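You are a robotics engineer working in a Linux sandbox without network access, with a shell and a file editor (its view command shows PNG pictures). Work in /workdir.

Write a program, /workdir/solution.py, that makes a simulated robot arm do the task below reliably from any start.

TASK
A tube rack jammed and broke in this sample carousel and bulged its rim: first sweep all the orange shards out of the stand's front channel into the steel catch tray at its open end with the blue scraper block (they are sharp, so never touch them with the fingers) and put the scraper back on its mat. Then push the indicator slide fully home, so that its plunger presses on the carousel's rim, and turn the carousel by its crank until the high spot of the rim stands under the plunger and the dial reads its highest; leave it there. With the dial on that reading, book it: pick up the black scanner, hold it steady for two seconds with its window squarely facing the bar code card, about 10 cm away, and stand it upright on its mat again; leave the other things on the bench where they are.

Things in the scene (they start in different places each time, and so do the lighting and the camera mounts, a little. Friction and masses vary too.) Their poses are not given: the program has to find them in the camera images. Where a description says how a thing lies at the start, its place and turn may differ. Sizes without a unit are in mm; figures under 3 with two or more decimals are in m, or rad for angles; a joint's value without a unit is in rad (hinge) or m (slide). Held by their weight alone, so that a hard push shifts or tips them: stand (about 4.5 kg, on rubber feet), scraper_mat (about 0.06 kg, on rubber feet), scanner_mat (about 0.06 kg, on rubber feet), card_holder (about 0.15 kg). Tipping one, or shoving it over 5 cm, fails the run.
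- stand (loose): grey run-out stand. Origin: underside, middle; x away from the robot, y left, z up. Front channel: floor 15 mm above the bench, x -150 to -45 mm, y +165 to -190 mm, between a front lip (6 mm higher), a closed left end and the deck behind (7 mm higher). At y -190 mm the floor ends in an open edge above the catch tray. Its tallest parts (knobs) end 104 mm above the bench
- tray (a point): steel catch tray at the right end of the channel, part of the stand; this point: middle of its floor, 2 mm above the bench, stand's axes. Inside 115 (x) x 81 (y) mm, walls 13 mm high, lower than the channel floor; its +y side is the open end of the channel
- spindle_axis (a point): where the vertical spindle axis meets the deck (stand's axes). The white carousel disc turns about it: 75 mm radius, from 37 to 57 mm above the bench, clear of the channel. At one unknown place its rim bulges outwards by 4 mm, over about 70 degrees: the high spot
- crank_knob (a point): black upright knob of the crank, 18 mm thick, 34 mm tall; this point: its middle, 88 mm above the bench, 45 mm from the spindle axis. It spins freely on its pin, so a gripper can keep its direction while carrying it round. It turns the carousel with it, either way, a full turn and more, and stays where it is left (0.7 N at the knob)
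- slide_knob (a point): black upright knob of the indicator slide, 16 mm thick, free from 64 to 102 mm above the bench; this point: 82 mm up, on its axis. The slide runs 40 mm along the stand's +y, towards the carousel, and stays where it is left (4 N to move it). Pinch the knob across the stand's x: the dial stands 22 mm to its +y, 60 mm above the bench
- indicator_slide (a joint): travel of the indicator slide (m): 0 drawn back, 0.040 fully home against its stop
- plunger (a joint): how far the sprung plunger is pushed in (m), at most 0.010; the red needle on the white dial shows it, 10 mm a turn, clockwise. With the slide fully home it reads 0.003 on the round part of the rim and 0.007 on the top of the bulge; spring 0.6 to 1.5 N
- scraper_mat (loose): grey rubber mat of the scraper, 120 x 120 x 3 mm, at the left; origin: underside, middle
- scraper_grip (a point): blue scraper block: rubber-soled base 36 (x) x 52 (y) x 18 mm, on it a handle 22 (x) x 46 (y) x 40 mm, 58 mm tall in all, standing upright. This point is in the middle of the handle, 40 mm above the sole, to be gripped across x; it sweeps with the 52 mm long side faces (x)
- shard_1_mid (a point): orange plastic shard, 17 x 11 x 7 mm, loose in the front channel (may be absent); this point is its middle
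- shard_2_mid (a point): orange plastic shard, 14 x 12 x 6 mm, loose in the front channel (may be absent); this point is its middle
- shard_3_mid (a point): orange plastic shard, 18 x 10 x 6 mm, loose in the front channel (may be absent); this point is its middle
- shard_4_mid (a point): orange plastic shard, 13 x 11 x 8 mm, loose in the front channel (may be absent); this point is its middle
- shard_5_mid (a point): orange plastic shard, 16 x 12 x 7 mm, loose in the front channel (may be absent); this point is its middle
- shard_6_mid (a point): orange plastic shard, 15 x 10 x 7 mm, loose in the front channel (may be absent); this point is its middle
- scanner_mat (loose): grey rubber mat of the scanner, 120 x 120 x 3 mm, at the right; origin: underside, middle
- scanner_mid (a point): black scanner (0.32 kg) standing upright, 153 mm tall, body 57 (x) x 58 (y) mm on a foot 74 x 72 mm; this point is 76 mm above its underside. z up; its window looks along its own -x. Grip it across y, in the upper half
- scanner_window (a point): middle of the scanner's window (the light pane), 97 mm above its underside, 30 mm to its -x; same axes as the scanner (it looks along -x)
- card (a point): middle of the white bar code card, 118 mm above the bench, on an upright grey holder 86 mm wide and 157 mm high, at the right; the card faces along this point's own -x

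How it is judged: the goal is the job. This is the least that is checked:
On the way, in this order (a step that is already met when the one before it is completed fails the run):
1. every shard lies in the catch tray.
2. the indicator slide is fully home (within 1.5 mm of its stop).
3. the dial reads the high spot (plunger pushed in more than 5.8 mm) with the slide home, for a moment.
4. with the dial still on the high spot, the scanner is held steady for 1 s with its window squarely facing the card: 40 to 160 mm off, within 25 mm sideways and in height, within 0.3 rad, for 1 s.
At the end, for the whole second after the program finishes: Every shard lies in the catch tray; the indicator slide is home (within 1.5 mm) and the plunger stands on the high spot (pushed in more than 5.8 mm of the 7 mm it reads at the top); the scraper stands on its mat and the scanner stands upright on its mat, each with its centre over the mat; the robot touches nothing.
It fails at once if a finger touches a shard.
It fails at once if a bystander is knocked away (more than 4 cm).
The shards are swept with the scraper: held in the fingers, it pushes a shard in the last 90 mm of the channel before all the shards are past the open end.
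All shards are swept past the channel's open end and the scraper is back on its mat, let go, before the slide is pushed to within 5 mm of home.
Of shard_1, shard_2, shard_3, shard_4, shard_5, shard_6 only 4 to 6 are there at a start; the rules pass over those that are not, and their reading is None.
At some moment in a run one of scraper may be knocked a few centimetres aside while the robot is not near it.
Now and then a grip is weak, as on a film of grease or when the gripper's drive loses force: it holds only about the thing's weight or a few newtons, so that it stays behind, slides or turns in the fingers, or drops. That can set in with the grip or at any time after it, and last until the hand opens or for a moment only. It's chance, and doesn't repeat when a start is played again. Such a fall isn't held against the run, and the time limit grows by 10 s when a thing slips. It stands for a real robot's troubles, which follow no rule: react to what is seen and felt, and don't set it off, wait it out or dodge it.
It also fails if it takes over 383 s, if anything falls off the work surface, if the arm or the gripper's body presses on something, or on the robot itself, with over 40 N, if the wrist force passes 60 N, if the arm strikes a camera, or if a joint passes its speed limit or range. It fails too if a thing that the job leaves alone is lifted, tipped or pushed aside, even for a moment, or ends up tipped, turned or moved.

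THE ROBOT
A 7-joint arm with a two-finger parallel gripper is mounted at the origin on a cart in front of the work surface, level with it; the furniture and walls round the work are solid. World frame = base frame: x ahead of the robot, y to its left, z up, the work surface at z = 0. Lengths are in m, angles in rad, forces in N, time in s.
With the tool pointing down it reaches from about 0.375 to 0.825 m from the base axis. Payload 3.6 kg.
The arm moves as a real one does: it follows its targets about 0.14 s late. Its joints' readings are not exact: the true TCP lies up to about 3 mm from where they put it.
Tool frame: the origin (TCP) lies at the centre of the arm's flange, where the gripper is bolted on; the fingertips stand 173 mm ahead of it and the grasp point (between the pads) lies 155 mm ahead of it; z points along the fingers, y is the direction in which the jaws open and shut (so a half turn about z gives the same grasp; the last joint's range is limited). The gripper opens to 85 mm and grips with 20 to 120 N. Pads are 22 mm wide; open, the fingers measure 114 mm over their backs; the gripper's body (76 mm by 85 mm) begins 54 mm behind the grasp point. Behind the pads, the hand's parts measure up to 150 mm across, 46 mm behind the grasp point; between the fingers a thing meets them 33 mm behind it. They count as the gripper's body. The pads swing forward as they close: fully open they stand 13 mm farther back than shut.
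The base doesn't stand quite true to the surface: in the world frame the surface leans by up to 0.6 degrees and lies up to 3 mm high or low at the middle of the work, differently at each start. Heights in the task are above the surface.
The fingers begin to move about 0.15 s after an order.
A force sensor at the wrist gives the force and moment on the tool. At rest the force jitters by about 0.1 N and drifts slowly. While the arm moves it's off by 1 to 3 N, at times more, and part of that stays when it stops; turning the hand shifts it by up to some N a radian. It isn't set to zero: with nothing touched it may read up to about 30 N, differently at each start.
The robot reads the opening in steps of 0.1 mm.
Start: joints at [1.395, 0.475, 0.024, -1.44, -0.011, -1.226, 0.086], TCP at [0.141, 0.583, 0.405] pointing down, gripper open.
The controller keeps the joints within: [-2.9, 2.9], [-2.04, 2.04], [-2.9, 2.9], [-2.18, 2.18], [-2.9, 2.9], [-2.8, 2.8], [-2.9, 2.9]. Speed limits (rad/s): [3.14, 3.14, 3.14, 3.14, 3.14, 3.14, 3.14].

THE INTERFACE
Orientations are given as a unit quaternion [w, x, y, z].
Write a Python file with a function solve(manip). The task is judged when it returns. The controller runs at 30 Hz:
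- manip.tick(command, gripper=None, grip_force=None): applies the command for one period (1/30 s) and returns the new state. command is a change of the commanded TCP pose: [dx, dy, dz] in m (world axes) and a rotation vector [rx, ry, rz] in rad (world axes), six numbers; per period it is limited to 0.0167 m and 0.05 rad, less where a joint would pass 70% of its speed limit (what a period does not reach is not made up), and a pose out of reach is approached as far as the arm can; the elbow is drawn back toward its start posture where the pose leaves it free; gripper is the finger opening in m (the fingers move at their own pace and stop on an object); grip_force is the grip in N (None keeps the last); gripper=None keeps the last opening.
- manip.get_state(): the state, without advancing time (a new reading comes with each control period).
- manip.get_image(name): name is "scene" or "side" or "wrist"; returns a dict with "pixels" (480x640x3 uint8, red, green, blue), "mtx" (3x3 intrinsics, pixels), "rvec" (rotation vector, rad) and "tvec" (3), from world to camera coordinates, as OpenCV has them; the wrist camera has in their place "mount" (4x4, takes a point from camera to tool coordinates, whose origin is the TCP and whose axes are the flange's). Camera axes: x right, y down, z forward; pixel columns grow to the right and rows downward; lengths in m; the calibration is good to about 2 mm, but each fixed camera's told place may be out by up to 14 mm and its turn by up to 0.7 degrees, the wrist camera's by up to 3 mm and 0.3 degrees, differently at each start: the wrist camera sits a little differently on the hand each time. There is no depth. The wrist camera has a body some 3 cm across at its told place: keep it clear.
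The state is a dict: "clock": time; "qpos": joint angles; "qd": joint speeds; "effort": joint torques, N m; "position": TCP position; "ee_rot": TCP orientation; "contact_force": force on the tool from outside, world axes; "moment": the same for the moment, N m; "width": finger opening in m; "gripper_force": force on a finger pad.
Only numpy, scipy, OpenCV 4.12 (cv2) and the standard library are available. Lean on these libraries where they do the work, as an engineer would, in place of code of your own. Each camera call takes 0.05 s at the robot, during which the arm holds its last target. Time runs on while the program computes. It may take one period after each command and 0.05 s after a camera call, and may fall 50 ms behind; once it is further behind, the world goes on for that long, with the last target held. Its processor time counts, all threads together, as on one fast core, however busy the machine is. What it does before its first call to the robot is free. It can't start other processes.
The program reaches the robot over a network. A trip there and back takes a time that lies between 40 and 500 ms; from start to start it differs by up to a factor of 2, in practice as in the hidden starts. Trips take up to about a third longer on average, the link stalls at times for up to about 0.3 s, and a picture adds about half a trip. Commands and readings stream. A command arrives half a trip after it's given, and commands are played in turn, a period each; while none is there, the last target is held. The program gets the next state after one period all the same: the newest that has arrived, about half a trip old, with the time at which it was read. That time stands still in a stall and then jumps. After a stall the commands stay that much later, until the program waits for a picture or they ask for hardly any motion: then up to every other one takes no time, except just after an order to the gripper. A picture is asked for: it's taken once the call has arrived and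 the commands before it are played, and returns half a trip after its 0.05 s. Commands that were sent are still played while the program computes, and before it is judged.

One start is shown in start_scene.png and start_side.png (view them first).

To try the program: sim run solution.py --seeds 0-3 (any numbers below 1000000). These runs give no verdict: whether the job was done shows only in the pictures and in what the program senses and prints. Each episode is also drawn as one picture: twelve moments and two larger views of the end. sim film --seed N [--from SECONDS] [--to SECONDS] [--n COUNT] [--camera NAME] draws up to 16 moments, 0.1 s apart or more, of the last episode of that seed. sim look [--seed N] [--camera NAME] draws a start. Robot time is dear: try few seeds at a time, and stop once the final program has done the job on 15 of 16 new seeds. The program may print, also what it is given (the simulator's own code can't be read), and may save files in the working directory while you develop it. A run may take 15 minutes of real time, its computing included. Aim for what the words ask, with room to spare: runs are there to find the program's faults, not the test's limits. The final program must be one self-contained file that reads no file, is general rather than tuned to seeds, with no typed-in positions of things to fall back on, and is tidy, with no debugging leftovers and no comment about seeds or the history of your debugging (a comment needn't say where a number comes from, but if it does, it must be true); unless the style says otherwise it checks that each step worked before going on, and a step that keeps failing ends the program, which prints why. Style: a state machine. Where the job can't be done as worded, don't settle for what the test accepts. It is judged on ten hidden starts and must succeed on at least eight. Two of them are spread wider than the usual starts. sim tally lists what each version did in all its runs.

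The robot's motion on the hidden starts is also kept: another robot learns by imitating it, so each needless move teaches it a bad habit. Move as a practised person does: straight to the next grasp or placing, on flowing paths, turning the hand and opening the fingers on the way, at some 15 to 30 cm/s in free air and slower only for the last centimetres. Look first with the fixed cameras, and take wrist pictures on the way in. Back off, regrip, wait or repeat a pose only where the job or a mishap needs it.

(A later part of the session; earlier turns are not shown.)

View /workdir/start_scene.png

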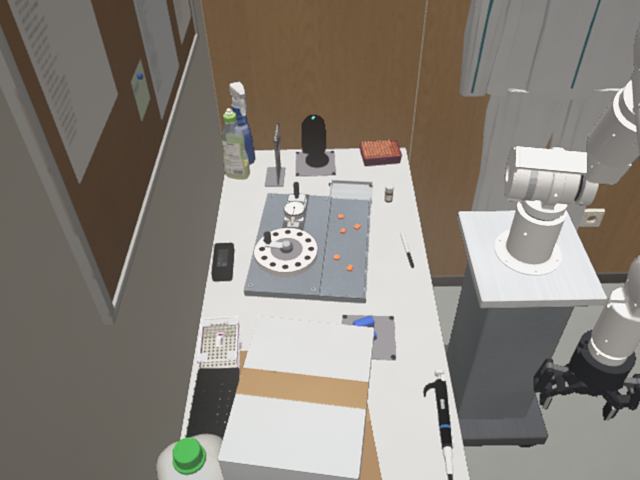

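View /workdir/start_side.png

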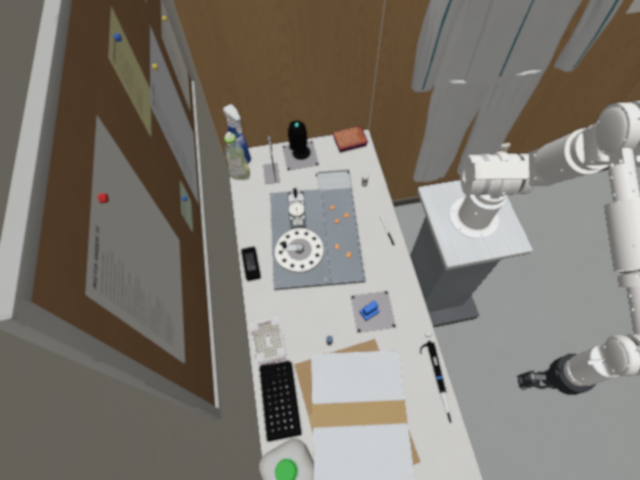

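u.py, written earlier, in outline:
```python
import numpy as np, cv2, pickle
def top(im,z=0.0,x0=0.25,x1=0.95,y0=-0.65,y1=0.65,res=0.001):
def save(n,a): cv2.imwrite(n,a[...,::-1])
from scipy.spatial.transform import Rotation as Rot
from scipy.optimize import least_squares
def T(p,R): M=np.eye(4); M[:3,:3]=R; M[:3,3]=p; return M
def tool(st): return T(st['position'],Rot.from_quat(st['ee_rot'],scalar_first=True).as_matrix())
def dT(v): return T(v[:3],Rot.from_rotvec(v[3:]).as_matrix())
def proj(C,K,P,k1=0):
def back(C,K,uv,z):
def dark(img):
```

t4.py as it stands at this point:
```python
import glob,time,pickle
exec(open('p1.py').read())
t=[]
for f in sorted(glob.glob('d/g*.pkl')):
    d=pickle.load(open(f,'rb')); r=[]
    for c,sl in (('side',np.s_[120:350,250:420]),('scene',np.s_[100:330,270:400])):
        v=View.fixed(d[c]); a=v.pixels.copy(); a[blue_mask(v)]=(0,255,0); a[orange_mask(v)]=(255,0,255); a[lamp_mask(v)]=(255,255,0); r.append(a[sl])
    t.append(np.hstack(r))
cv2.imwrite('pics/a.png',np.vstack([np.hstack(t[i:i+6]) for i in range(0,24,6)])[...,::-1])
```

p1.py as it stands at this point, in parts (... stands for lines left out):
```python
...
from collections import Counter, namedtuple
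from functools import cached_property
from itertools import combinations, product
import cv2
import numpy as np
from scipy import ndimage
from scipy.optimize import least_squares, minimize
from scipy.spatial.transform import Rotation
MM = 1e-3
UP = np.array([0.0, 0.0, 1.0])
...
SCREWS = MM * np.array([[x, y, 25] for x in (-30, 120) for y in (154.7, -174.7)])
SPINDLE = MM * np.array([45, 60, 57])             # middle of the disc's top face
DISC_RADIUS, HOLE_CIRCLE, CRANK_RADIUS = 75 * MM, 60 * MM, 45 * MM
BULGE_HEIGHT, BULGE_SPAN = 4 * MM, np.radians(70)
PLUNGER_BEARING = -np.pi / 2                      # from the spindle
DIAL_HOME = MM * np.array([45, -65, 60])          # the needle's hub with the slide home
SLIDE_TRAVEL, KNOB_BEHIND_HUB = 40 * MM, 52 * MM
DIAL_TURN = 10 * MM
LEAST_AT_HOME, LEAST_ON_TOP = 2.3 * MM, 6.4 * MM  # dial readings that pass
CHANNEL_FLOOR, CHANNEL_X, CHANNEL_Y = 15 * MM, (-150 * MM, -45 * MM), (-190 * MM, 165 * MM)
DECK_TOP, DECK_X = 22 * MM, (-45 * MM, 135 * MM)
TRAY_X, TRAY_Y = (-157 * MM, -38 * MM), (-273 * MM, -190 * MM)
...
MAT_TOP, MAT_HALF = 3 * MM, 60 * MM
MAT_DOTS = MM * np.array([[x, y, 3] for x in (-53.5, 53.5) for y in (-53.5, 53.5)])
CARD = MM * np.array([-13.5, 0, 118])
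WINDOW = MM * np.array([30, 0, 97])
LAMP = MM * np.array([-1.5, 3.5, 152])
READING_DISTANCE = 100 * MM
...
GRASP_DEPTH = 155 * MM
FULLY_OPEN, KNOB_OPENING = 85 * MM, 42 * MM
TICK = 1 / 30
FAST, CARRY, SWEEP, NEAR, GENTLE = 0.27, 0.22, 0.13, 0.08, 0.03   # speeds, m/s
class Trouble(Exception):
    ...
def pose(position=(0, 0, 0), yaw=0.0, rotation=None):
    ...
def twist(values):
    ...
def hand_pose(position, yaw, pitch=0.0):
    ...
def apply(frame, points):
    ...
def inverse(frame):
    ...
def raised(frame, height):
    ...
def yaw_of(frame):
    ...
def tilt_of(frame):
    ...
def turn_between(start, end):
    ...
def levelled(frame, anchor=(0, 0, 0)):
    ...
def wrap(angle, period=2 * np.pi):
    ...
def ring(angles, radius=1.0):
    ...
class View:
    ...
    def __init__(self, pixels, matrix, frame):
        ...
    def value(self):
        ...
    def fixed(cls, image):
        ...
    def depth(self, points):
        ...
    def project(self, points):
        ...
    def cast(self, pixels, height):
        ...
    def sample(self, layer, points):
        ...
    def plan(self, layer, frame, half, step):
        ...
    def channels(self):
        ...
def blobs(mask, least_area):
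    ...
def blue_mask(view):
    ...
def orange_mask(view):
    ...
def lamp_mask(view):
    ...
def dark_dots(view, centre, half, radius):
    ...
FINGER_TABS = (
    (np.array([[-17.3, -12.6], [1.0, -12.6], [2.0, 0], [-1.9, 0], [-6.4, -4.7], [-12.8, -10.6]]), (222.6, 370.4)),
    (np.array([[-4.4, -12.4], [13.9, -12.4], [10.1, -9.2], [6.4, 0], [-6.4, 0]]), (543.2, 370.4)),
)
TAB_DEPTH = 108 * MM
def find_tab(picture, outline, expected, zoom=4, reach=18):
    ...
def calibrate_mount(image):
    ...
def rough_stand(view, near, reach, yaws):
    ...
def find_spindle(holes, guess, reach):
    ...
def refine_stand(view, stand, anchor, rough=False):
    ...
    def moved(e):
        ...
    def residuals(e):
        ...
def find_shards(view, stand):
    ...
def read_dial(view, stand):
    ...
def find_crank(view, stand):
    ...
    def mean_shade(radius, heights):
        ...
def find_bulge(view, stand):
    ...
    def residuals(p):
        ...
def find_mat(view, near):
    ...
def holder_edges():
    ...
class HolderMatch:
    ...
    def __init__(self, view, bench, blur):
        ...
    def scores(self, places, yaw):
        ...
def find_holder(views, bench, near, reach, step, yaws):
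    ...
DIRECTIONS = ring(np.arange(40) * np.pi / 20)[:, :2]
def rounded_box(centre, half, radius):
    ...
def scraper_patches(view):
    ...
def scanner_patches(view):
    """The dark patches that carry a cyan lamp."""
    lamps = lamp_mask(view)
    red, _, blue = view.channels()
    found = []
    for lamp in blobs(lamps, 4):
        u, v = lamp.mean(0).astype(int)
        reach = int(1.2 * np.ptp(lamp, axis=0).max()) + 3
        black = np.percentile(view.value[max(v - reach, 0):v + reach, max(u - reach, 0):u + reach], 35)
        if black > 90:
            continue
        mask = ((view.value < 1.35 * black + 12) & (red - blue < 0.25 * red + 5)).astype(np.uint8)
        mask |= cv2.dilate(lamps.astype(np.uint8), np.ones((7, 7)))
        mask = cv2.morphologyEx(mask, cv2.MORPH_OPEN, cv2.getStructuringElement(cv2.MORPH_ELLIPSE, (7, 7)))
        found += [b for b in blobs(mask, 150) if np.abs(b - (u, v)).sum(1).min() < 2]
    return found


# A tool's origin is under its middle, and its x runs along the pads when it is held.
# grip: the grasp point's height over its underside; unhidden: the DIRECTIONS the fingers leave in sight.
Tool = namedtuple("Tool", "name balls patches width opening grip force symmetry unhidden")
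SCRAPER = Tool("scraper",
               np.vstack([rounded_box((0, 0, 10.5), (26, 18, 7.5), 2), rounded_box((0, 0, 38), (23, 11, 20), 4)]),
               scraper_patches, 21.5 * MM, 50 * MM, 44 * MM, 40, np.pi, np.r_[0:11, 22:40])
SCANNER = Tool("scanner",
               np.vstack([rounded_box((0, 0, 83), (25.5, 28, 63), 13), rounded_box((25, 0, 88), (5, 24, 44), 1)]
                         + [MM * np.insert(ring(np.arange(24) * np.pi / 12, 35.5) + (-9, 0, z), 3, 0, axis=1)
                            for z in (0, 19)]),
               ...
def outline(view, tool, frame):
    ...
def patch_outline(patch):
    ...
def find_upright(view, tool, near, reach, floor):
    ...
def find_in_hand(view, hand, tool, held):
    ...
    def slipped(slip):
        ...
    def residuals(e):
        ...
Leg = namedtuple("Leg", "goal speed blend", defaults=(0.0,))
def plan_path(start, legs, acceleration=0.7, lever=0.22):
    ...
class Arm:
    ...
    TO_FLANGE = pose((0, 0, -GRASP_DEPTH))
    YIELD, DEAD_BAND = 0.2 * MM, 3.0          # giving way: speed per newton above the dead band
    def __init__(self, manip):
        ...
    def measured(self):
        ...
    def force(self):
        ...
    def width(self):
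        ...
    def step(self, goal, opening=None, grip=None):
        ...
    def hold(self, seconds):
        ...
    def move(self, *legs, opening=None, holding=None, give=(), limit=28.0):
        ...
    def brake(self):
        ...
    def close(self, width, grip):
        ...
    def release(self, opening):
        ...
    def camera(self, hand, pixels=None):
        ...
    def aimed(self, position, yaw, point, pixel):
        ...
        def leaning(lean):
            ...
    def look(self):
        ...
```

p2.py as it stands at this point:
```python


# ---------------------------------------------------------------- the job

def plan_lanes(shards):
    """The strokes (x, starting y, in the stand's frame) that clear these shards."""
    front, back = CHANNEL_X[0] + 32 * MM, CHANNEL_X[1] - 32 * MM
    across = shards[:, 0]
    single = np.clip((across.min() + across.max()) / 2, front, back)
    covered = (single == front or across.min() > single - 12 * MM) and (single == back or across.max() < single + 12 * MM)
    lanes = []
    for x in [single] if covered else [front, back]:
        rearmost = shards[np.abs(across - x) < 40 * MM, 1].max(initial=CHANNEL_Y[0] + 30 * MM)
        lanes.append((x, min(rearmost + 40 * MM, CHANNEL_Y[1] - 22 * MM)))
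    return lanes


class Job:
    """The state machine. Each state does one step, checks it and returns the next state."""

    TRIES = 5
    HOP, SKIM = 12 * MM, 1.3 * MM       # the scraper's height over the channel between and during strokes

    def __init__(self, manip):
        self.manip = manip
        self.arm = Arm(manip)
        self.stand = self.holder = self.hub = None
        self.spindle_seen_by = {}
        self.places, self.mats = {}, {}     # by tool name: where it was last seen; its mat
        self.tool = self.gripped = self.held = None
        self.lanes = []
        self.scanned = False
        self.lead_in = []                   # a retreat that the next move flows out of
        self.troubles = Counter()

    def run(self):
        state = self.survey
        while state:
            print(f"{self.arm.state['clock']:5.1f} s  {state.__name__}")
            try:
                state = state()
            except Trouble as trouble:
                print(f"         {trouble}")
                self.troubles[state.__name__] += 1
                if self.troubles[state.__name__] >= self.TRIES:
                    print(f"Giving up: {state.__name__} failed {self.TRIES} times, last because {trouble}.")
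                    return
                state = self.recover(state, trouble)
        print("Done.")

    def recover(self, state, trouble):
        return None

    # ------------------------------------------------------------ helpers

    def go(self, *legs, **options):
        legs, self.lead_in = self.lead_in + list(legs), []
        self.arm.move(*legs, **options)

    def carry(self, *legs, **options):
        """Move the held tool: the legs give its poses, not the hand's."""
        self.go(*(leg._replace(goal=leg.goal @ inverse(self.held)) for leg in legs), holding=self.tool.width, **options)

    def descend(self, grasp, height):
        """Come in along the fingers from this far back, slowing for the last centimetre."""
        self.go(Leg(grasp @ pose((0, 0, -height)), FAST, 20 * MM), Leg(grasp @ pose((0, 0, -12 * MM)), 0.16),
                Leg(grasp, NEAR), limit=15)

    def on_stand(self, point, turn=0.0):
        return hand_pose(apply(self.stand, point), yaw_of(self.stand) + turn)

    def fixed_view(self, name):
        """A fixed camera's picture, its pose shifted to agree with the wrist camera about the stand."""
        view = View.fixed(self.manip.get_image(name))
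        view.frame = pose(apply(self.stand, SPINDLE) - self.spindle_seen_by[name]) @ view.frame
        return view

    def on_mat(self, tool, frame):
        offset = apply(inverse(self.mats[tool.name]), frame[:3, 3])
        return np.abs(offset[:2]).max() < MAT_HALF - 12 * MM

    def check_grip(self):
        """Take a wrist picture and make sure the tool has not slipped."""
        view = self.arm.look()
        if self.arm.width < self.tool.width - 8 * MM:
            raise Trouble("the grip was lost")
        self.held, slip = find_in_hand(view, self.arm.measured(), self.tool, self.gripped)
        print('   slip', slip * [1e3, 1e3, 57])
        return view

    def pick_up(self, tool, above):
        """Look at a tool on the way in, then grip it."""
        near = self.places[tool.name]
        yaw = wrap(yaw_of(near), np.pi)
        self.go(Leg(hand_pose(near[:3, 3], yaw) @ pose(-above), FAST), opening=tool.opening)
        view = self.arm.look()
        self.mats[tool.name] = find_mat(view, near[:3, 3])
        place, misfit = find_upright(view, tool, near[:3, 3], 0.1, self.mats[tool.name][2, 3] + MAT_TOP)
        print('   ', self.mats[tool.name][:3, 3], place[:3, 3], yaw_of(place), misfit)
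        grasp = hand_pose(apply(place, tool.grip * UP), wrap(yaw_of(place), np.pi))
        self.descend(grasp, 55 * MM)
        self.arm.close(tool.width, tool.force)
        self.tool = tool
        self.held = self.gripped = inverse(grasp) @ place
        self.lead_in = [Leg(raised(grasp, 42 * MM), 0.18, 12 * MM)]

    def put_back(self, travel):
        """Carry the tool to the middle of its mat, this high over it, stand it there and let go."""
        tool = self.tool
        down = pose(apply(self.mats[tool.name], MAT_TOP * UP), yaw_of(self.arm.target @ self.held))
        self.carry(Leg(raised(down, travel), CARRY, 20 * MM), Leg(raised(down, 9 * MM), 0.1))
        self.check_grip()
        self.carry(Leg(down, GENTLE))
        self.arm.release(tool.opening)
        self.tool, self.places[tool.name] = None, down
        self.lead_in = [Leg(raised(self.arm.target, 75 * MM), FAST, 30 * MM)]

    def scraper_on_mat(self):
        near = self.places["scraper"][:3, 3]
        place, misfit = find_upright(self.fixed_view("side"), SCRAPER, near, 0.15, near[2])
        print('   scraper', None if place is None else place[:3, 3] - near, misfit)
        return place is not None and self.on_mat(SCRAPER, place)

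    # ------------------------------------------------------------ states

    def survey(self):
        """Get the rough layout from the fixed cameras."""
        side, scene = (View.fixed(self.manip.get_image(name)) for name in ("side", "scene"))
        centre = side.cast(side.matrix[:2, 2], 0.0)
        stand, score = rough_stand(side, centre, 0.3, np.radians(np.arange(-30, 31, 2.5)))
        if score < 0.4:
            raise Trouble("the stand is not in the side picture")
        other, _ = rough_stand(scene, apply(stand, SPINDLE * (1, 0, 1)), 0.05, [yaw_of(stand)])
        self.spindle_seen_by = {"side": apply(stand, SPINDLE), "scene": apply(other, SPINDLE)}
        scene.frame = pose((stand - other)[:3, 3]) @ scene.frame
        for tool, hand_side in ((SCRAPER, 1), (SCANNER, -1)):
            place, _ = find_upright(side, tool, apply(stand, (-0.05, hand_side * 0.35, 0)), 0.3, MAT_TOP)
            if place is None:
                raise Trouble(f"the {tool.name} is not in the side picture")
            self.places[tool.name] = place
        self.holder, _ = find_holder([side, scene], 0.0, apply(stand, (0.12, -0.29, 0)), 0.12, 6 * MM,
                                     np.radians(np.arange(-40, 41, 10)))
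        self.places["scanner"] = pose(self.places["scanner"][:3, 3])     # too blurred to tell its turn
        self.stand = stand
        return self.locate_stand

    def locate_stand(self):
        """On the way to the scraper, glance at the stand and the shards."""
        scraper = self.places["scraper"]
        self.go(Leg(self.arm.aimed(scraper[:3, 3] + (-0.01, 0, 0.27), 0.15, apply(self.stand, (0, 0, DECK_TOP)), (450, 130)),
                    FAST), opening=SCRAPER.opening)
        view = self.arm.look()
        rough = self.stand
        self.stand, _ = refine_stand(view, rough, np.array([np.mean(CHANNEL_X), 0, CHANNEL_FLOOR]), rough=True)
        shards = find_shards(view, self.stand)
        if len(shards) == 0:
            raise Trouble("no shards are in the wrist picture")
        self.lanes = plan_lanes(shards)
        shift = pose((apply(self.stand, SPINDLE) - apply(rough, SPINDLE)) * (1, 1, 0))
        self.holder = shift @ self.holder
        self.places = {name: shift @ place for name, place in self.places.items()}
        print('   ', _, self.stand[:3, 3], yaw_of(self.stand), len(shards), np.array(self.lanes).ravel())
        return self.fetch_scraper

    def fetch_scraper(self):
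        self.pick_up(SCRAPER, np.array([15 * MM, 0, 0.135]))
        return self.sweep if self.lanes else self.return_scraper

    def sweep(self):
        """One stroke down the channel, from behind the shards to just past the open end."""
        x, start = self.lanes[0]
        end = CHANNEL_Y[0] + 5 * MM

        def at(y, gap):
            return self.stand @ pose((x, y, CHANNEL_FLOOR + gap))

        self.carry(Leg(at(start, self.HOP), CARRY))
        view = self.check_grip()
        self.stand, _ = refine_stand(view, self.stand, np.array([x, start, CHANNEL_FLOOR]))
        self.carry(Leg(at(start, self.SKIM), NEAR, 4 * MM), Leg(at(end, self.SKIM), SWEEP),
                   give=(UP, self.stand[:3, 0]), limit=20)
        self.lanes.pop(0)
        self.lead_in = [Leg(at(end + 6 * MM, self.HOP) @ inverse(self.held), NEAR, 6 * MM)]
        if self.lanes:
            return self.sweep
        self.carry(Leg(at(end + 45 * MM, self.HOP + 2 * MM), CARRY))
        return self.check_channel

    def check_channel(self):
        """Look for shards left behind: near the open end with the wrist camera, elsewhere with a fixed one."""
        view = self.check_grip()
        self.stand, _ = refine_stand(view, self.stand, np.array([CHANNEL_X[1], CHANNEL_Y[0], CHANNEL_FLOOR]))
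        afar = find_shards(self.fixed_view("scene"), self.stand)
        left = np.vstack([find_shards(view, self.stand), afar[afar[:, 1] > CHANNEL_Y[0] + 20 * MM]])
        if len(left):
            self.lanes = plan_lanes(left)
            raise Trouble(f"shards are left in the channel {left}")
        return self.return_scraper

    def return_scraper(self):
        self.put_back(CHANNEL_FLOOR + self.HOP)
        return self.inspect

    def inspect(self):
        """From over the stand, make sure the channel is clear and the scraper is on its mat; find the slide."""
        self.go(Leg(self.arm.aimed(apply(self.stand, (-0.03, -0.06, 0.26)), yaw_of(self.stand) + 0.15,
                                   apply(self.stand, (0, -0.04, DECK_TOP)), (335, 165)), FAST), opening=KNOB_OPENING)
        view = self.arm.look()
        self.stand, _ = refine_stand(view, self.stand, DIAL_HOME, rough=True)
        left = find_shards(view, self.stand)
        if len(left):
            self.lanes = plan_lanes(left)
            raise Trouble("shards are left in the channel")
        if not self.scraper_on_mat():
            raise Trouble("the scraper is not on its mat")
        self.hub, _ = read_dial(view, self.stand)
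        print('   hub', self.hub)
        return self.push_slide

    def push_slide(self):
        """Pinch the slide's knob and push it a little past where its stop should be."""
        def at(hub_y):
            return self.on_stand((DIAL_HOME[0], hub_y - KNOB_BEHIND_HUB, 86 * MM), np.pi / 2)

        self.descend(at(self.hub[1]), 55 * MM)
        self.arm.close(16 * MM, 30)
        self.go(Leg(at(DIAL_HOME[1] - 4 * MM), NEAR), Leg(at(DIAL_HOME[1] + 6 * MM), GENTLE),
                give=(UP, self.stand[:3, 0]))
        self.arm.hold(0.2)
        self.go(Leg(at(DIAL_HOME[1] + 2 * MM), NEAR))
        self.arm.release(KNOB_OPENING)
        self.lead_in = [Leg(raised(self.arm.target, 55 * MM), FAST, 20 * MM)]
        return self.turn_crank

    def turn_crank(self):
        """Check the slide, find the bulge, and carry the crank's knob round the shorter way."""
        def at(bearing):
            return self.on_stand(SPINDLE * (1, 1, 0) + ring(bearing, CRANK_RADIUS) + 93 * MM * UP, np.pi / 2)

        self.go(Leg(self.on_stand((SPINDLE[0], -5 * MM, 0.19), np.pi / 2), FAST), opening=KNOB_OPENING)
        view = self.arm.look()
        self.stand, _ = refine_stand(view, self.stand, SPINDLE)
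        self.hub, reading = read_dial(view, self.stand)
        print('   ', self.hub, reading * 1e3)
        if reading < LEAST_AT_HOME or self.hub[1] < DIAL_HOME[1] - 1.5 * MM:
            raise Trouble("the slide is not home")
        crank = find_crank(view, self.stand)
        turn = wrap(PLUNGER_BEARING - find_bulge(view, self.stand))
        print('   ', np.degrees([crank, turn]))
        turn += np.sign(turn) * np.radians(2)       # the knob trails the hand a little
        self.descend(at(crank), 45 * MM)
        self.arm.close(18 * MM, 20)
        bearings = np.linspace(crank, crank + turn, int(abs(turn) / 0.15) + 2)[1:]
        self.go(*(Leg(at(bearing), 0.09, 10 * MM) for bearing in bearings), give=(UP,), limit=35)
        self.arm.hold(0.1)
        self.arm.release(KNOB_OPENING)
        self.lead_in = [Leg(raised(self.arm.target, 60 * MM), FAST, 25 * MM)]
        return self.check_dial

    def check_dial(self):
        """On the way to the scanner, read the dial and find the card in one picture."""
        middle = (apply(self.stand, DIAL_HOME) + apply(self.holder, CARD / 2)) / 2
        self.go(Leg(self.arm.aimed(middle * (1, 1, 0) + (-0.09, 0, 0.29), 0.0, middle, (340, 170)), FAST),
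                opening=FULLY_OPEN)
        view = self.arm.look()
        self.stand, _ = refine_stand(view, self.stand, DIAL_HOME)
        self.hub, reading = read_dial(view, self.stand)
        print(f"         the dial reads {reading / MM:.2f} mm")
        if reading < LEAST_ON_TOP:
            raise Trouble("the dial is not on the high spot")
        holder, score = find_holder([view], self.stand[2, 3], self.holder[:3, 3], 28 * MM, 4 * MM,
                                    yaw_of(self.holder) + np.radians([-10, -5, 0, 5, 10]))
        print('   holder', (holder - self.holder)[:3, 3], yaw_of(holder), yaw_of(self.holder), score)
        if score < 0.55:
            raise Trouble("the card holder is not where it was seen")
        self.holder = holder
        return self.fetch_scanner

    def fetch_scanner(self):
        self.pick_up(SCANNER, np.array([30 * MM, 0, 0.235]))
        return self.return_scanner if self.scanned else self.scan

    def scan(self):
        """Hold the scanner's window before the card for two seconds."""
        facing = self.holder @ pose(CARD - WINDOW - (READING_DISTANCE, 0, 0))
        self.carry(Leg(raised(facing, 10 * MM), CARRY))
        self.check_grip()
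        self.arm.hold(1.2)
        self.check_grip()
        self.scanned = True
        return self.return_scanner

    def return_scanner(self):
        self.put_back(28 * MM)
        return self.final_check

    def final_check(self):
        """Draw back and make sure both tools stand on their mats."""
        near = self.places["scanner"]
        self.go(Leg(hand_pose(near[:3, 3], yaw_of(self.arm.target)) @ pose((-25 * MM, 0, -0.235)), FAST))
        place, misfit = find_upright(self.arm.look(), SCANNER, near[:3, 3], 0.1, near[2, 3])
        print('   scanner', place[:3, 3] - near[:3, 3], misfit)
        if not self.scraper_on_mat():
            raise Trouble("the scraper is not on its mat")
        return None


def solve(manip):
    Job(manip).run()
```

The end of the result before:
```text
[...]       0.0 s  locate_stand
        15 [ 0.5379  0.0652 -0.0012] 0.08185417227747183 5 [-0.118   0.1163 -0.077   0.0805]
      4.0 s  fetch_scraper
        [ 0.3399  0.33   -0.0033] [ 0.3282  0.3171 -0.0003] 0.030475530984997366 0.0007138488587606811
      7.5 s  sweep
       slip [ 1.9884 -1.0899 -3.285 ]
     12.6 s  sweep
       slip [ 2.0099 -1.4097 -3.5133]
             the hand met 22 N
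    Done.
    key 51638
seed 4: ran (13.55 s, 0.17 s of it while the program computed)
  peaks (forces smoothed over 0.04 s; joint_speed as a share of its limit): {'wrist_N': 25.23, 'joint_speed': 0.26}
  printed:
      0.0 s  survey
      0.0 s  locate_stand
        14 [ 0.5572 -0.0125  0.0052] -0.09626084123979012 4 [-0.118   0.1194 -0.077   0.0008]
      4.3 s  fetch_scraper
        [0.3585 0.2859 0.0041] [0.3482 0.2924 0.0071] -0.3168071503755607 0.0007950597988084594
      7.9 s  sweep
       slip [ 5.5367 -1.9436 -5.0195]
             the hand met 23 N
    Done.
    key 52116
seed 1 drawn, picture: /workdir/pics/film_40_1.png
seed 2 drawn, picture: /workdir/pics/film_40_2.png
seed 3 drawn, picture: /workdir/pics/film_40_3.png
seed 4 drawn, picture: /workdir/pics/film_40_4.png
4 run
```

```bash
cd /workdir; cat > t6.py <<'E'
exec(open('p1.py').read()+open('off.py').read())
obs=[];t=[]
for k in ('54743','50710','51638','52116','48575'):
    L,V,H=load(k); near=H[4][:3,3]; mat=find_mat(V[4],near); pl,_=find_upright(V[4],SCRAPER,near,.1,mat[2,3]+MAT_TOP)
    p=min(scraper_patches(V[4]),key=lambda p:np.linalg.norm(p.mean(0)-V[4].project(pl[:3,3])))
    # hand at closing
    T=[x for x in L['tick'][L['img'][4][3]:]]; i=[j for j,x in enumerate(T) if x[2]['width']<.03][0]; s=T[i][2]; G=pose(s['position'],rotation=Rotation.from_quat(s['ee_rot'],scalar_first=True))@pose((0,0,GRASP_DEPTH))
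    obs.append((V[4],pl,patch_outline(p),V[5],H[5]@inverse(G),patch_outline(max(scraper_patches(V[5]),key=len))))
    t.append(cv2.resize(V[5].pixels[210:430,290:440],None,fx=2,fy=2))
def tool(m): return SCRAPER._replace(balls=np.vstack([rounded_box((0,0,(m[0]+18)/2),(m[1],m[2],(18-m[0])/2),m[3]),rounded_box((0,0,(18+m[7])/2),(m[4],m[5],(m[7]-18)/2),m[6])]))
m0=np.array([3,26,18,2,23,11,4,58.]); n=len(obs)
def f(x):
    tl=tool(x[:8]); r=[]
    for j,(v,pl,s,v2,D,s2) in enumerate(obs):
        e=x[8+6*j:14+6*j]; P=pl@pose((e[0]*MM,e[1]*MM,0),e[2]*.01); Q=D@P@pose((e[3]*MM,e[4]*MM,e[5]*MM))
        r+=[outline(v,tl,P)-s,(outline(v2,tl,Q)-s2)[SCRAPER.unhidden],e[3:]*[1,.3,1]]
    return np.r_[np.concatenate(r),(x[:8]-m0)*.3]
s=least_squares(f,np.r_[m0,np.zeros(6*n)],loss='soft_l1'); print(s.x[:8],np.abs(s.fun).mean()); print(s.x[8:].reshape(-1,6)); print(s.fun[:72].round(1))
cv2.imwrite('pics/a.png',np.hstack(t)[...,::-1])
E
python3 t6.py
```

View /workdir/pics/a.png

```text
[ 4.81 25.98 17.93  3.23 21.95 10.23  4.15 59.06] 0.23784584855222915
[[-0.21 -0.1  -0.34  0.96 -0.83 -0.23]
 [-0.18 -0.1  -0.21  0.45 -0.7   1.3 ]
 [-0.2  -0.09  0.18  0.92 -0.73  0.07]
 [-0.21 -0.04 -0.53  1.97 -0.42 -0.47]
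 [-0.17 -0.09  0.02  0.58 -1.05  0.09]]
[-0.2 -0.3 -0.2 -0.1 -0.2 -0.1  0.1  0.6  0.8  0.6  0.4  0.4  0.4  0.1 -0.1 -0.   0.   0.4  0.2  0.  -0.2 -0.3 -0.1  0.2  0.3  0.5  0.3  0.2  0.3  0.4  0.2  0.3  0.5
  0.2  0.1  0.1  0.1  0.4  0.4  0.5 -0.1 -0.2  0.6  0.7  0.3  0.2 -0.1 -0.1  0.1 -0.3 -0.4 -0.1 -0.1 -0.   0.3  0.3  0.4  0.1 -0.1 -0.2 -0.3 -0.2  0.1 -0.1 -0.2 -0.3
 -0.2 -0.  -0.2  1.  -0.2 -0.2]
```

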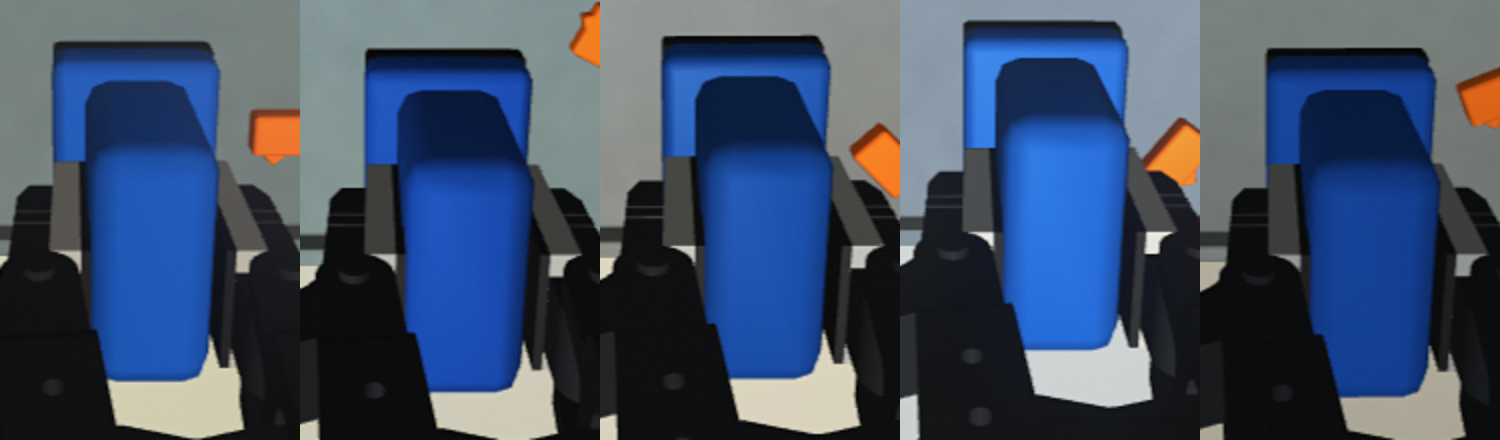

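```bash
cd /workdir; python3 - <<'E'
s=open('p1.py').read()
s=s.replace("rounded_box((0, 0, 10.5), (26, 18, 7.5), 2), rounded_box((0, 0, 38), (23, 11, 20), 4)","rounded_box((0, 0, 11.4), (26, 18, 6.6), 3), rounded_box((0, 0, 38.5), (22, 10.2, 20.5), 4)")
open('p1.py','w').write(s)
s=open('p2.py').read()
s=s.replace('''        self.held, slip = find_in_hand(view, self.arm.measured(), self.tool, self.gripped)
        print('   slip', slip * [1e3, 1e3, 57])
''','''        held, slip = find_in_hand(view, self.arm.measured(), self.tool, self.gripped)
        print('   slip', slip * [1e3, 1e3, 57])
''')
open('p2.py','w').write(s)
E
cat p1.py p2.py rec.py > dev.py; sim run dev.py --seeds 1-4
```

```text
seed 1: ran (37.07 s, 0.33 s of it while the program computed)
  peaks (forces smoothed over 0.04 s; joint_speed as a share of its limit): {'wrist_N': 9.52, 'joint_speed': 0.41}
  printed:
      0.0 s  survey
      0.0 s  locate_stand
        15 [0.5681 0.0192 0.0029] 0.11574140597682367 6 [-0.118   0.1126 -0.077   0.0705]
      4.5 s  fetch_scraper
        [0.347  0.3287 0.0012] [0.3459 0.3122 0.0042] 0.39622020200690905 0.0002521249132227727
      8.2 s  sweep
       slip [ 4.2094 -3.5524 -4.6669]
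     13.6 s  sweep
       slip [ 4.4676 -3.8499 -5.1301]
     19.5 s  check_channel
       slip [ 4.1836 -3.5817 -4.648 ]
     20.1 s  return_scraper
       slip [ 4.2124 -3.5498 -4.7338]
     24.9 s  inspect
       scraper [0.0002 0.0015 0.    ] 0.0007656085119310096
       hub [ 0.0451 -0.0932  0.06  ]
     28.2 s  push_slide
     33.5 s  turn_crank
        [ 0.045  -0.0665  0.06  ] 0.7222222222222227
             the slide is not home
    Done.
    key 54743
seed 2: ran (35.76 s, 0.28 s of it while the program computed)
  peaks (forces smoothed over 0.04 s; joint_speed as a share of its limit): {'wrist_N': 17.44, 'joint_speed': 0.36}
  printed:
      0.0 s  survey
      0.0 s  locate_stand
        14 [ 0.5387 -0.0222  0.0007] -0.09187457531399555 5 [-0.118   0.0729 -0.077   0.0729]
      4.4 s  fetch_scraper
        [ 0.3979  0.2505 -0.0004] [0.3933 0.2631 0.0026] 0.5052387471484783 0.00010868080319797559
      8.1 s  sweep
       slip [ 2.9954 -4.3117 -3.4703]
     13.3 s  sweep
       slip [ 3.1029 -4.4989 -3.6244]
     19.1 s  check_channel
       slip [ 3.3561 -4.5769 -4.1285]
     19.6 s  return_scraper
       slip [ 3.3284 -4.4639 -4.0476]
     24.0 s  inspect
       scraper [-0.0013 -0.001   0.    ] 0.0005881160097123896
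       hub [ 0.0449 -0.102   0.06  ]
     27.0 s  push_slide
     32.4 s  turn_crank
        [ 0.0448 -0.0672  0.06  ] -0.027777777777777464
             the slide is not home
    Done.
    key 50710
seed 3: ran (18.16 s, 0.4 s of it while the program computed)
  peaks (forces smoothed over 0.04 s; joint_speed as a share of its limit): {'wrist_N': 25.63, 'joint_speed': 0.28}
  printed:
      0.0 s  survey
      0.0 s  locate_stand
        15 [ 0.5379  0.0652 -0.0013] 0.08164808908804108 5 [-0.118   0.1163 -0.077   0.0804]
      4.1 s  fetch_scraper
        [ 0.3399  0.33   -0.0035] [ 0.3279  0.317  -0.0005] 0.03617713276605657 0.00015472972249128424
      7.6 s  sweep
       slip [ 2.8954 -1.29   -4.3157]
     12.7 s  sweep
       slip [ 3.2845 -1.8649 -4.8291]
             the hand met 29 N
    Done.
    key 51638
seed 4: ran (18.54 s, 0.44 s of it while the program computed)
  peaks (forces smoothed over 0.04 s; joint_speed as a share of its limit): {'wrist_N': 54.01, 'joint_speed': 0.26}
  printed:
      0.0 s  survey
      0.0 s  locate_stand
        14 [ 0.5572 -0.0124  0.0054] -0.09551680831451419 4 [-0.118   0.1193 -0.077   0.0009]
      4.5 s  fetch_scraper
        [0.3585 0.286  0.004 ] [0.3479 0.2925 0.007 ] -0.3237767222006896 0.0002517286267155631
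      8.2 s  sweep
       slip [ 6.6752 -3.9068 -4.4013]
     13.5 s  sweep
       slip [ 6.778  -4.0543 -4.5497]
             the hand met 21 N
    Done.
    key 52116
seed 1 drawn, picture: /workdir/pics/film_44_1.png
seed 2 drawn, picture: /workdir/pics/film_44_2.png
seed 3 drawn, picture: /workdir/pics/film_44_3.png
seed 4 drawn, picture: /workdir/pics/film_44_4.png
4 run
```

```bash
cd /workdir; cat > tr.py <<'E'
import sys; from u import *
np.set_printoptions(precision=1,suppress=True,linewidth=170)
k,t0,t1,st=sys.argv[1],float(sys.argv[2]),float(sys.argv[3]),int(sys.argv[4]); S=[float(x) for x in sys.argv[5:9]] or [0,0,0,0]
R=Rot.from_euler('z',S[3]).as_matrix()
L=pickle.load(open(f'd/r{k}.pkl','rb')); T=L['tick']; p=np.cumsum([t[0][:3] for t in T],0)+np.array([.141,.583,.405]); f0=None
for i in range(0,len(T),st):
  s=T[i][2]
  if t0<s['clock']<t1:
    if f0 is None: f0=s['contact_force']
    print(round(s['clock'],2),(p[i]-S[:3]-[0,0,.155])@R*1e3,(s['position']-S[:3]-[0,0,.155])@R*1e3,(s['contact_force']-f0)@R,round(s['width']*1e3,1),round(s['gripper_force'],1))
E
python3 tr.py 52116 14.8 19 2 .5572 -.0124 .0054 -.0955; echo;  python3 tr.py 51638 15 19 2 .5379 .0652 -.0013 .0816; echo; python3 tr.py 50710 29.5 33.5 2 .5387 -.0222 .0007 -.0918; sim film --seed 4 --from 15.5 --to 17.5 --n 12 --camera wrist
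```

```text
14.81 [-77.2  -0.3  71. ] [-92.8 -67.6  72.8] [0. 0. 0.] 21.5 42.3
14.88 [-76.7   1.8  71. ] [-89.5 -53.4  72.9] [ 1.2  1.3 -1.4] 21.5 42.3
14.94 [-76.6   2.3  71. ] [-86.4 -39.2  73. ] [-0.2  1.3 -1.1] 21.5 42.3
15.01 [-76.6   2.4  71. ] [-83.6 -25.3  73. ] [ 0.8  0.8 -0.4] 21.5 42.3
15.07 [-76.6   2.4  71. ] [-81.4 -11.8  73. ] [-0.8  4.4 -1.3] 21.5 42.3
15.6 [-76.6   2.4  70.9] [-77.    3.3  70.8] [ 0.2  1.2 -0.1] 21.5 42.3
15.67 [-76.6   2.3  70.5] [-77.    3.1  70.7] [ 0.5  1.2 -0.4] 21.5 42.3
15.73 [-76.6   2.1  68.7] [-76.9   2.9  70.7] [ 0.3  1.1 -0.4] 21.5 42.3
15.8 [-76.7   1.6  64.9] [-76.9   2.8  70.7] [ 0.2  1.3 -0.3] 21.5 42.3
15.87 [-76.8   0.4  60.9] [-76.9   2.7  70.6] [ 0.3  1.  -0.1] 21.5 42.3
15.93 [-76.9  -2.2  58.6] [-76.9   2.6  70.6] [ 0.3  1.2 -0.2] 21.5 42.3
16.0 [-76.9  -6.9  58. ] [-76.8   2.6  70.5] [ 0.1  1.1 -0.2] 21.5 42.3
16.07 [-76.9 -13.8  57.9] [-76.8   2.5  69.9] [-0.2  1.1  0.1] 21.5 42.3
16.13 [-76.9 -22.1  57.9] [-76.    2.4  68.3] [ 0.2  1.1 -0.2] 21.5 42.3
16.2 [-76.9 -30.7  57.9] [-75.1   1.9  65.5] [-0.2  1.5 -0.5] 21.5 42.3
16.27 [-76.9 -39.4  57.9] [-75.    0.8  62.8] [-2.4  6.7 19.9] 21.5 45.2
16.33 [-76.9 -39.3  58. ] [-75.   -0.2  62.2] [-8.6 14.3 36.5] 21.5 47.4
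16.4 [-76.8 -38.3  58.1] [-75.1  -1.9  61.6] [-13.9  25.7  46.5] 21.5 49.1
16.47 [-76.6 -35.1  58.5] [-74.9  -5.6  61.1] [-9.1 14.1 37.9] 21.5 47.7
16.53 [-76.3 -29.   59.2] [-73.5 -16.2  61.1] [-3.3  8.2 34.4] 21.5 47.5
16.6 [-75.9 -20.4  60.2] [-73.2 -24.1  60.9] [-2.6 15.6 31.2] 21.5 47.6
16.67 [-75.5 -11.4  61.3] [-73.1 -29.8  60.9] [-3.2 17.3 34.5] 21.5 48.0
16.73 [-75.2  -4.7  62.1] [-73.1 -32.   60.9] [-3.7 18.3 35. ] 21.5 48.1
16.8 [-75.   -1.   62.6] [-73.1 -32.1  60.9] [-3.4 15.9 35. ] 21.5 48.2
16.87 [-74.9   0.4  62.7] [-73.  -31.1  61. ] [-2.8  4.5 31.9] 21.5 47.5
16.93 [-74.9   0.6  62.8] [-72.9 -29.5  61.2] [-1.1 -1.8 21.1] 21.5 46.0

15.1 [-76.9  80.7  71. ] [-77.4  81.4  70.9] [0. 0. 0.] 21.3 46.7
15.17 [-76.9  80.7  70. ] [-77.3  81.2  70.8] [ 0.2  0.4 -0. ] 21.3 46.7
15.23 [-76.8  80.5  67.1] [-77.2  81.1  70.8] [-0.  -0.  -0.4] 21.3 46.7
15.3 [-76.7  79.9  63.2] [-77.2  81.   70.8] [ 0.1  0.1 -0. ] 21.3 46.7
15.37 [-76.6  78.   60.4] [-77.2  80.9  70.8] [0.3 0.1 0.1] 21.3 46.7
15.43 [-76.5  74.   59.4] [-77.1  80.8  70.6] [0.3 0.1 0. ] 21.3 46.7
15.5 [-76.5  67.7  59.3] [-77.   80.8  69.7] [0.3 0.4 0.2] 21.3 46.7
15.57 [-76.6  59.7  59.3] [-76.2  80.9  67.8] [0.2 0.1 0. ] 21.3 46.7
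15.63 [-76.6  51.   59.3] [-75.2  80.7  65. ] [1.4 0.4 0.5] 21.3 46.7
15.7 [-76.6  42.4  59.3] [-75.5  79.2  62.2] [ 1.2  0.6 -0.5] 21.3 46.7
15.77 [-76.6  33.7  59.3] [-75.9  75.4  60.5] [ 0.4  0.8 -0.8] 21.3 46.7
15.83 [-76.6  25.   59.3] [-76.   69.8  59.6] [-1.2  3.4  6.5] 21.3 47.6
15.9 [-76.6  16.4  59.4] [-75.5  64.8  59.3] [-4.6 14.4 25. ] 21.3 50.0
15.97 [-76.6  16.5  59.4] [-75.   58.   59.2] [-2.1 12.5 23.4] 21.3 50.0
16.03 [-76.6  17.5  59.4] [-74.7  49.7  59.2] [-2.1 11.9 22.3] 21.3 49.9
16.09 [-76.5  20.7  59.4] [-74.6  42.1  59.2] [-2.  12.4 22.1] 21.3 49.8
16.17 [-76.3  26.8  59.4] [-74.5  32.2  59.2] [-0.7 12.  22.3] 21.3 49.8
16.23 [-76.1  35.8  59.4] [-74.5  25.2  59.1] [ 0.4 10.6 23.3] 21.3 49.8
16.3 [-75.8  46.   59.4] [-74.6  22.1  59.1] [-0.2 11.1 22.6] 21.3 49.7
16.37 [-75.5  54.8  59.3] [-74.6  21.7  59.1] [-0.1  9.3 22. ] 21.3 49.7
16.43 [-75.4  60.6  59.3] [-74.6  22.3  59.2] [ 1.5  1.6 18.1] 21.3 49.1
16.5 [-75.3  63.4  59.3] [-74.6  23.5  59.3] [ 1.1 -2.9 12.7] 21.3 48.3
16.57 [-75.3  64.3  59.3] [-75.4  25.6  59.5] [-0.1 -4.6  6. ] 21.3 47.4
16.63 [-75.2  64.4  59.3] [-75.8  33.7  59.5] [-0.6 -4.4  8.2] 21.3 47.7

29.52 [  44.2 -155.8   95.6] [  40.  -152.5  142.7] [0. 0. 0.] 42.0 0.0
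29.59 [  44.2 -155.8   90.2] [  41.9 -155.1  137.3] [-0.2 -1.   0.2] 42.0 0.0
29.66 [  44.2 -155.8   86.5] [  43.9 -157.2  131.1] [-0.5 -0.7  0.7] 42.0 0.0
29.73 [  44.2 -155.8   84.8] [  44.4 -158.5  122.5] [-0.5  0.5  0.7] 42.0 0.0
29.79 [  44.2 -155.8   84.5] [  44.1 -159.3  113. ] [-0.7 -0.8 -1.1] 42.0 0.0
29.86 [  44.2 -155.8   84.5] [  43.8 -159.3  104.3] [-0.9 -1.2 -1.5] 42.0 0.0
29.93 [  44.2 -155.8   84.5] [  43.9 -158.4   97. ] [-0.8 -1.7 -1.2] 42.0 0.0
29.99 [  44.2 -155.8   84.5] [  44.  -157.3   91.5] [-0.5 -1.4 -0.9] 42.0 0.0
30.06 [  44.2 -155.8   84.5] [  44.2 -156.1   87.7] [-0.3 -0.4 -0.9] 42.0 0.0
30.12 [  44.2 -155.8   84.5] [  44.4 -154.6   85.7] [-0.4 -0.7 -0.7] 42.0 0.0
30.19 [  44.2 -155.8   84.5] [  44.8 -152.9   84.9] [-0.8 -0.5 -0.7] 42.0 0.0
30.26 [  44.2 -155.8   84.5] [  44.9 -151.7   84.5] [-0.3  0.6 -0.4] 41.4 0.0
30.32 [  44.2 -155.8   84.5] [  44.5 -152.7   84.3] [-0.3 -0.6 -0.7] 33.6 0.0
30.39 [  44.2 -155.8   84.5] [  44.  -153.6   84.1] [-0.4 -0.3 -0.4] 22.4 0.0
30.46 [  44.2 -155.8   84.5] [  43.3 -154.    84. ] [-0.8  1.   0.5] 15.0 29.2
30.52 [  44.2 -155.7   84.5] [  43.2 -154.    84. ] [-0.7  1.8  3.3] 15.0 29.5
30.59 [  44.2 -155.3   84.5] [  43.1 -154.1   84. ] [-0.6  2.6  5.4] 15.0 29.7
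30.66 [  44.2 -153.4   84.5] [  43.1 -154.1   84. ] [-0.5  2.9  5.5] 15.0 29.7
30.73 [  44.2 -149.5   84.5] [  43.1 -154.2   84. ] [-0.4  2.9  5.5] 15.0 29.7
30.79 [  44.2 -144.3   84.5] [  43.1 -154.2   84. ] [-0.5  3.1  5.2] 15.0 29.7
30.86 [  44.2 -139.    84.5] [  43.1 -154.2   84. ] [-0.6  2.9  5.5] 15.0 29.7
30.92 [  44.2 -133.7   84.5] [  43.1 -154.1   84. ] [-0.2  2.4  5. ] 15.0 29.7
30.99 [  44.1 -128.5   84.5] [  43.1 -153.9   84. ] [-0.4 -0.4  3.5] 15.0 29.5
31.06 [  44.1 -124.1   84.5] [  43.  -153.7   84. ] [-0.6 -2.2  1.4] 15.0 29.3
31.12 [  44.1 -121.1   84.5] [  42.9 -153.8   84.1] [-0.7 -1.   0.9] 15.0 29.2
31.19 [  44.1 -119.    84.5] [  42.9 -152.2   84.1] [ -1.3 -10.3  -2.4] 15.0 29.5
31.26 [  44.1 -117.    84.4] [  43.2 -146.7   84. ] [-0.5 -5.4  7. ] 15.0 30.5
31.32 [  44.1 -115.1   84.5] [  43.5 -141.1   83.9] [-3.2 -5.9 14.1] 15.0 31.2
31.39 [  44.1 -113.6   84.6] [  43.6 -136.1   84. ] [-4.4 -4.9 15. ] 15.0 31.3
31.46 [  44.1 -112.9   84.7] [  43.7 -131.7   84. ] [-4.4 -5.  15.3] 15.0 31.4
31.52 [  44.  -112.8   84.8] [  43.7 -128.3   84. ] [-4.7 -4.1 15.7] 15.0 31.4
31.59 [  44.  -112.8   84.8] [  43.7 -125.8   84. ] [-4.8 -4.8 15.6] 15.0 31.4
31.65 [  44.  -112.8   84.8] [  43.7 -123.9   84. ] [-4.3 -4.6 16.5] 15.0 31.4
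31.73 [  44.  -112.8   84.8] [  43.7 -121.7   84.1] [-4.8 -4.2 16.1] 15.0 31.4
31.79 [  44.  -112.8   84.8] [  43.7 -120.2   84.1] [-4.4 -4.3 15.2] 15.0 31.4
31.86 [  44.  -113.2   84.8] [  43.7 -119.3   84.1] [-4.1 -3.7 14.6] 15.0 31.3
31.93 [  44.1 -114.5   84.7] [  43.7 -118.9   84.1] [-3.4 -3.6 13.7] 15.0 31.2
31.99 [  44.1 -116.1   84.6] [  43.7 -118.7   84.1] [-2.8 -4.  12.4] 15.0 31.1
32.05 [  44.1 -116.7   84.5] [  43.6 -118.6   84.1] [-2.2 -3.9 11.5] 15.0 31.0
32.12 [  44.1 -116.8   84.5] [  43.5 -118.4   84.2] [-1.4 -4.1 10.5] 15.0 30.9
32.19 [  44.1 -116.8   84.5] [  43.5 -118.4   84.2] [-0.5 -3.6  9.6] 15.0 30.8
32.26 [  44.1 -116.8   84.5] [  43.4 -118.6   84.2] [-0.7 -2.5 10.1] 15.0 30.8
32.33 [  44.1 -116.8   84.5] [  43.4 -118.6   84.2] [-0.4 -2.4 10.8] 15.0 30.8
32.39 [  44.1 -116.8   84.5] [  43.3 -118.7   84.2] [-0.8 -2.4 10.7] 15.0 30.9
32.46 [  44.1 -116.8   84.9] [  43.3 -118.8   84.2] [-0.7 -2.5 11.4] 15.0 30.9
32.52 [  44.1 -116.8   86.9] [  43.3 -118.9   84.2] [-0.8 -2.5 10.6] 15.0 30.8
32.59 [  44.1 -116.8   91.5] [  43.2 -118.    83.4] [-1.  -1.5 -1.1] 19.7 0.0
32.66 [  44.1 -116.8   99.3] [  43.3 -116.6   83.5] [-0.1 -0.8  0.1] 29.6 0.0
32.73 [  44.1 -116.8  109.4] [  43.5 -114.9   83.5] [-0.6 -0.4  0.2] 39.6 0.0
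32.79 [  44.1 -116.4  119.8] [  43.6 -113.1   83.5] [-0.3 -0.1 -0.6] 42.0 0.0
32.85 [  44.1 -114.8  129.2] [  43.9 -113.3   83.8] [-0.6 -0.  -0.5] 42.0 0.0
32.92 [  44.1 -110.8  137.2] [  43.8 -114.4   84.9] [-0.4 -0.8 -1.2] 42.0 0.0
32.99 [  44.1 -104.4  143.6] [  43.7 -114.8   88.8] [-0.8 -0.6 -1.5] 42.0 0.0
33.06 [ 44.  -96.  148.6] [  43.9 -115.    96.6] [-0.7 -0.7 -1.2] 42.0 0.0
33.12 [ 44.  -85.4 153.5] [  44.1 -115.1  106.7] [-0.9 -0.8 -1.3] 42.0 0.0
33.19 [ 43.9 -72.1 159.4] [  44.2 -114.9  117.1] [ 0.4 -0.8 -0.9] 42.0 0.0
33.26 [ 43.9 -57.  166.1] [  44.1 -114.3  126.8] [-0.2 -0.6 -0. ] 42.0 0.0
33.33 [ 43.8 -42.1 172.8] [  43.6 -112.9  135.1] [-0.5  0.  -0.8] 42.0 0.0
33.39 [ 43.8 -29.5 178.4] [  42.9 -110.2  141.9] [-0.7 -1.6 -0.2] 42.0 0.0
33.46 [ 43.7 -19.8 182.7] [  42.6 -102.   147.6] [-0.3 -2.   0.1] 42.0 0.0
picture: /workdir/pics/part_0_4.png
```

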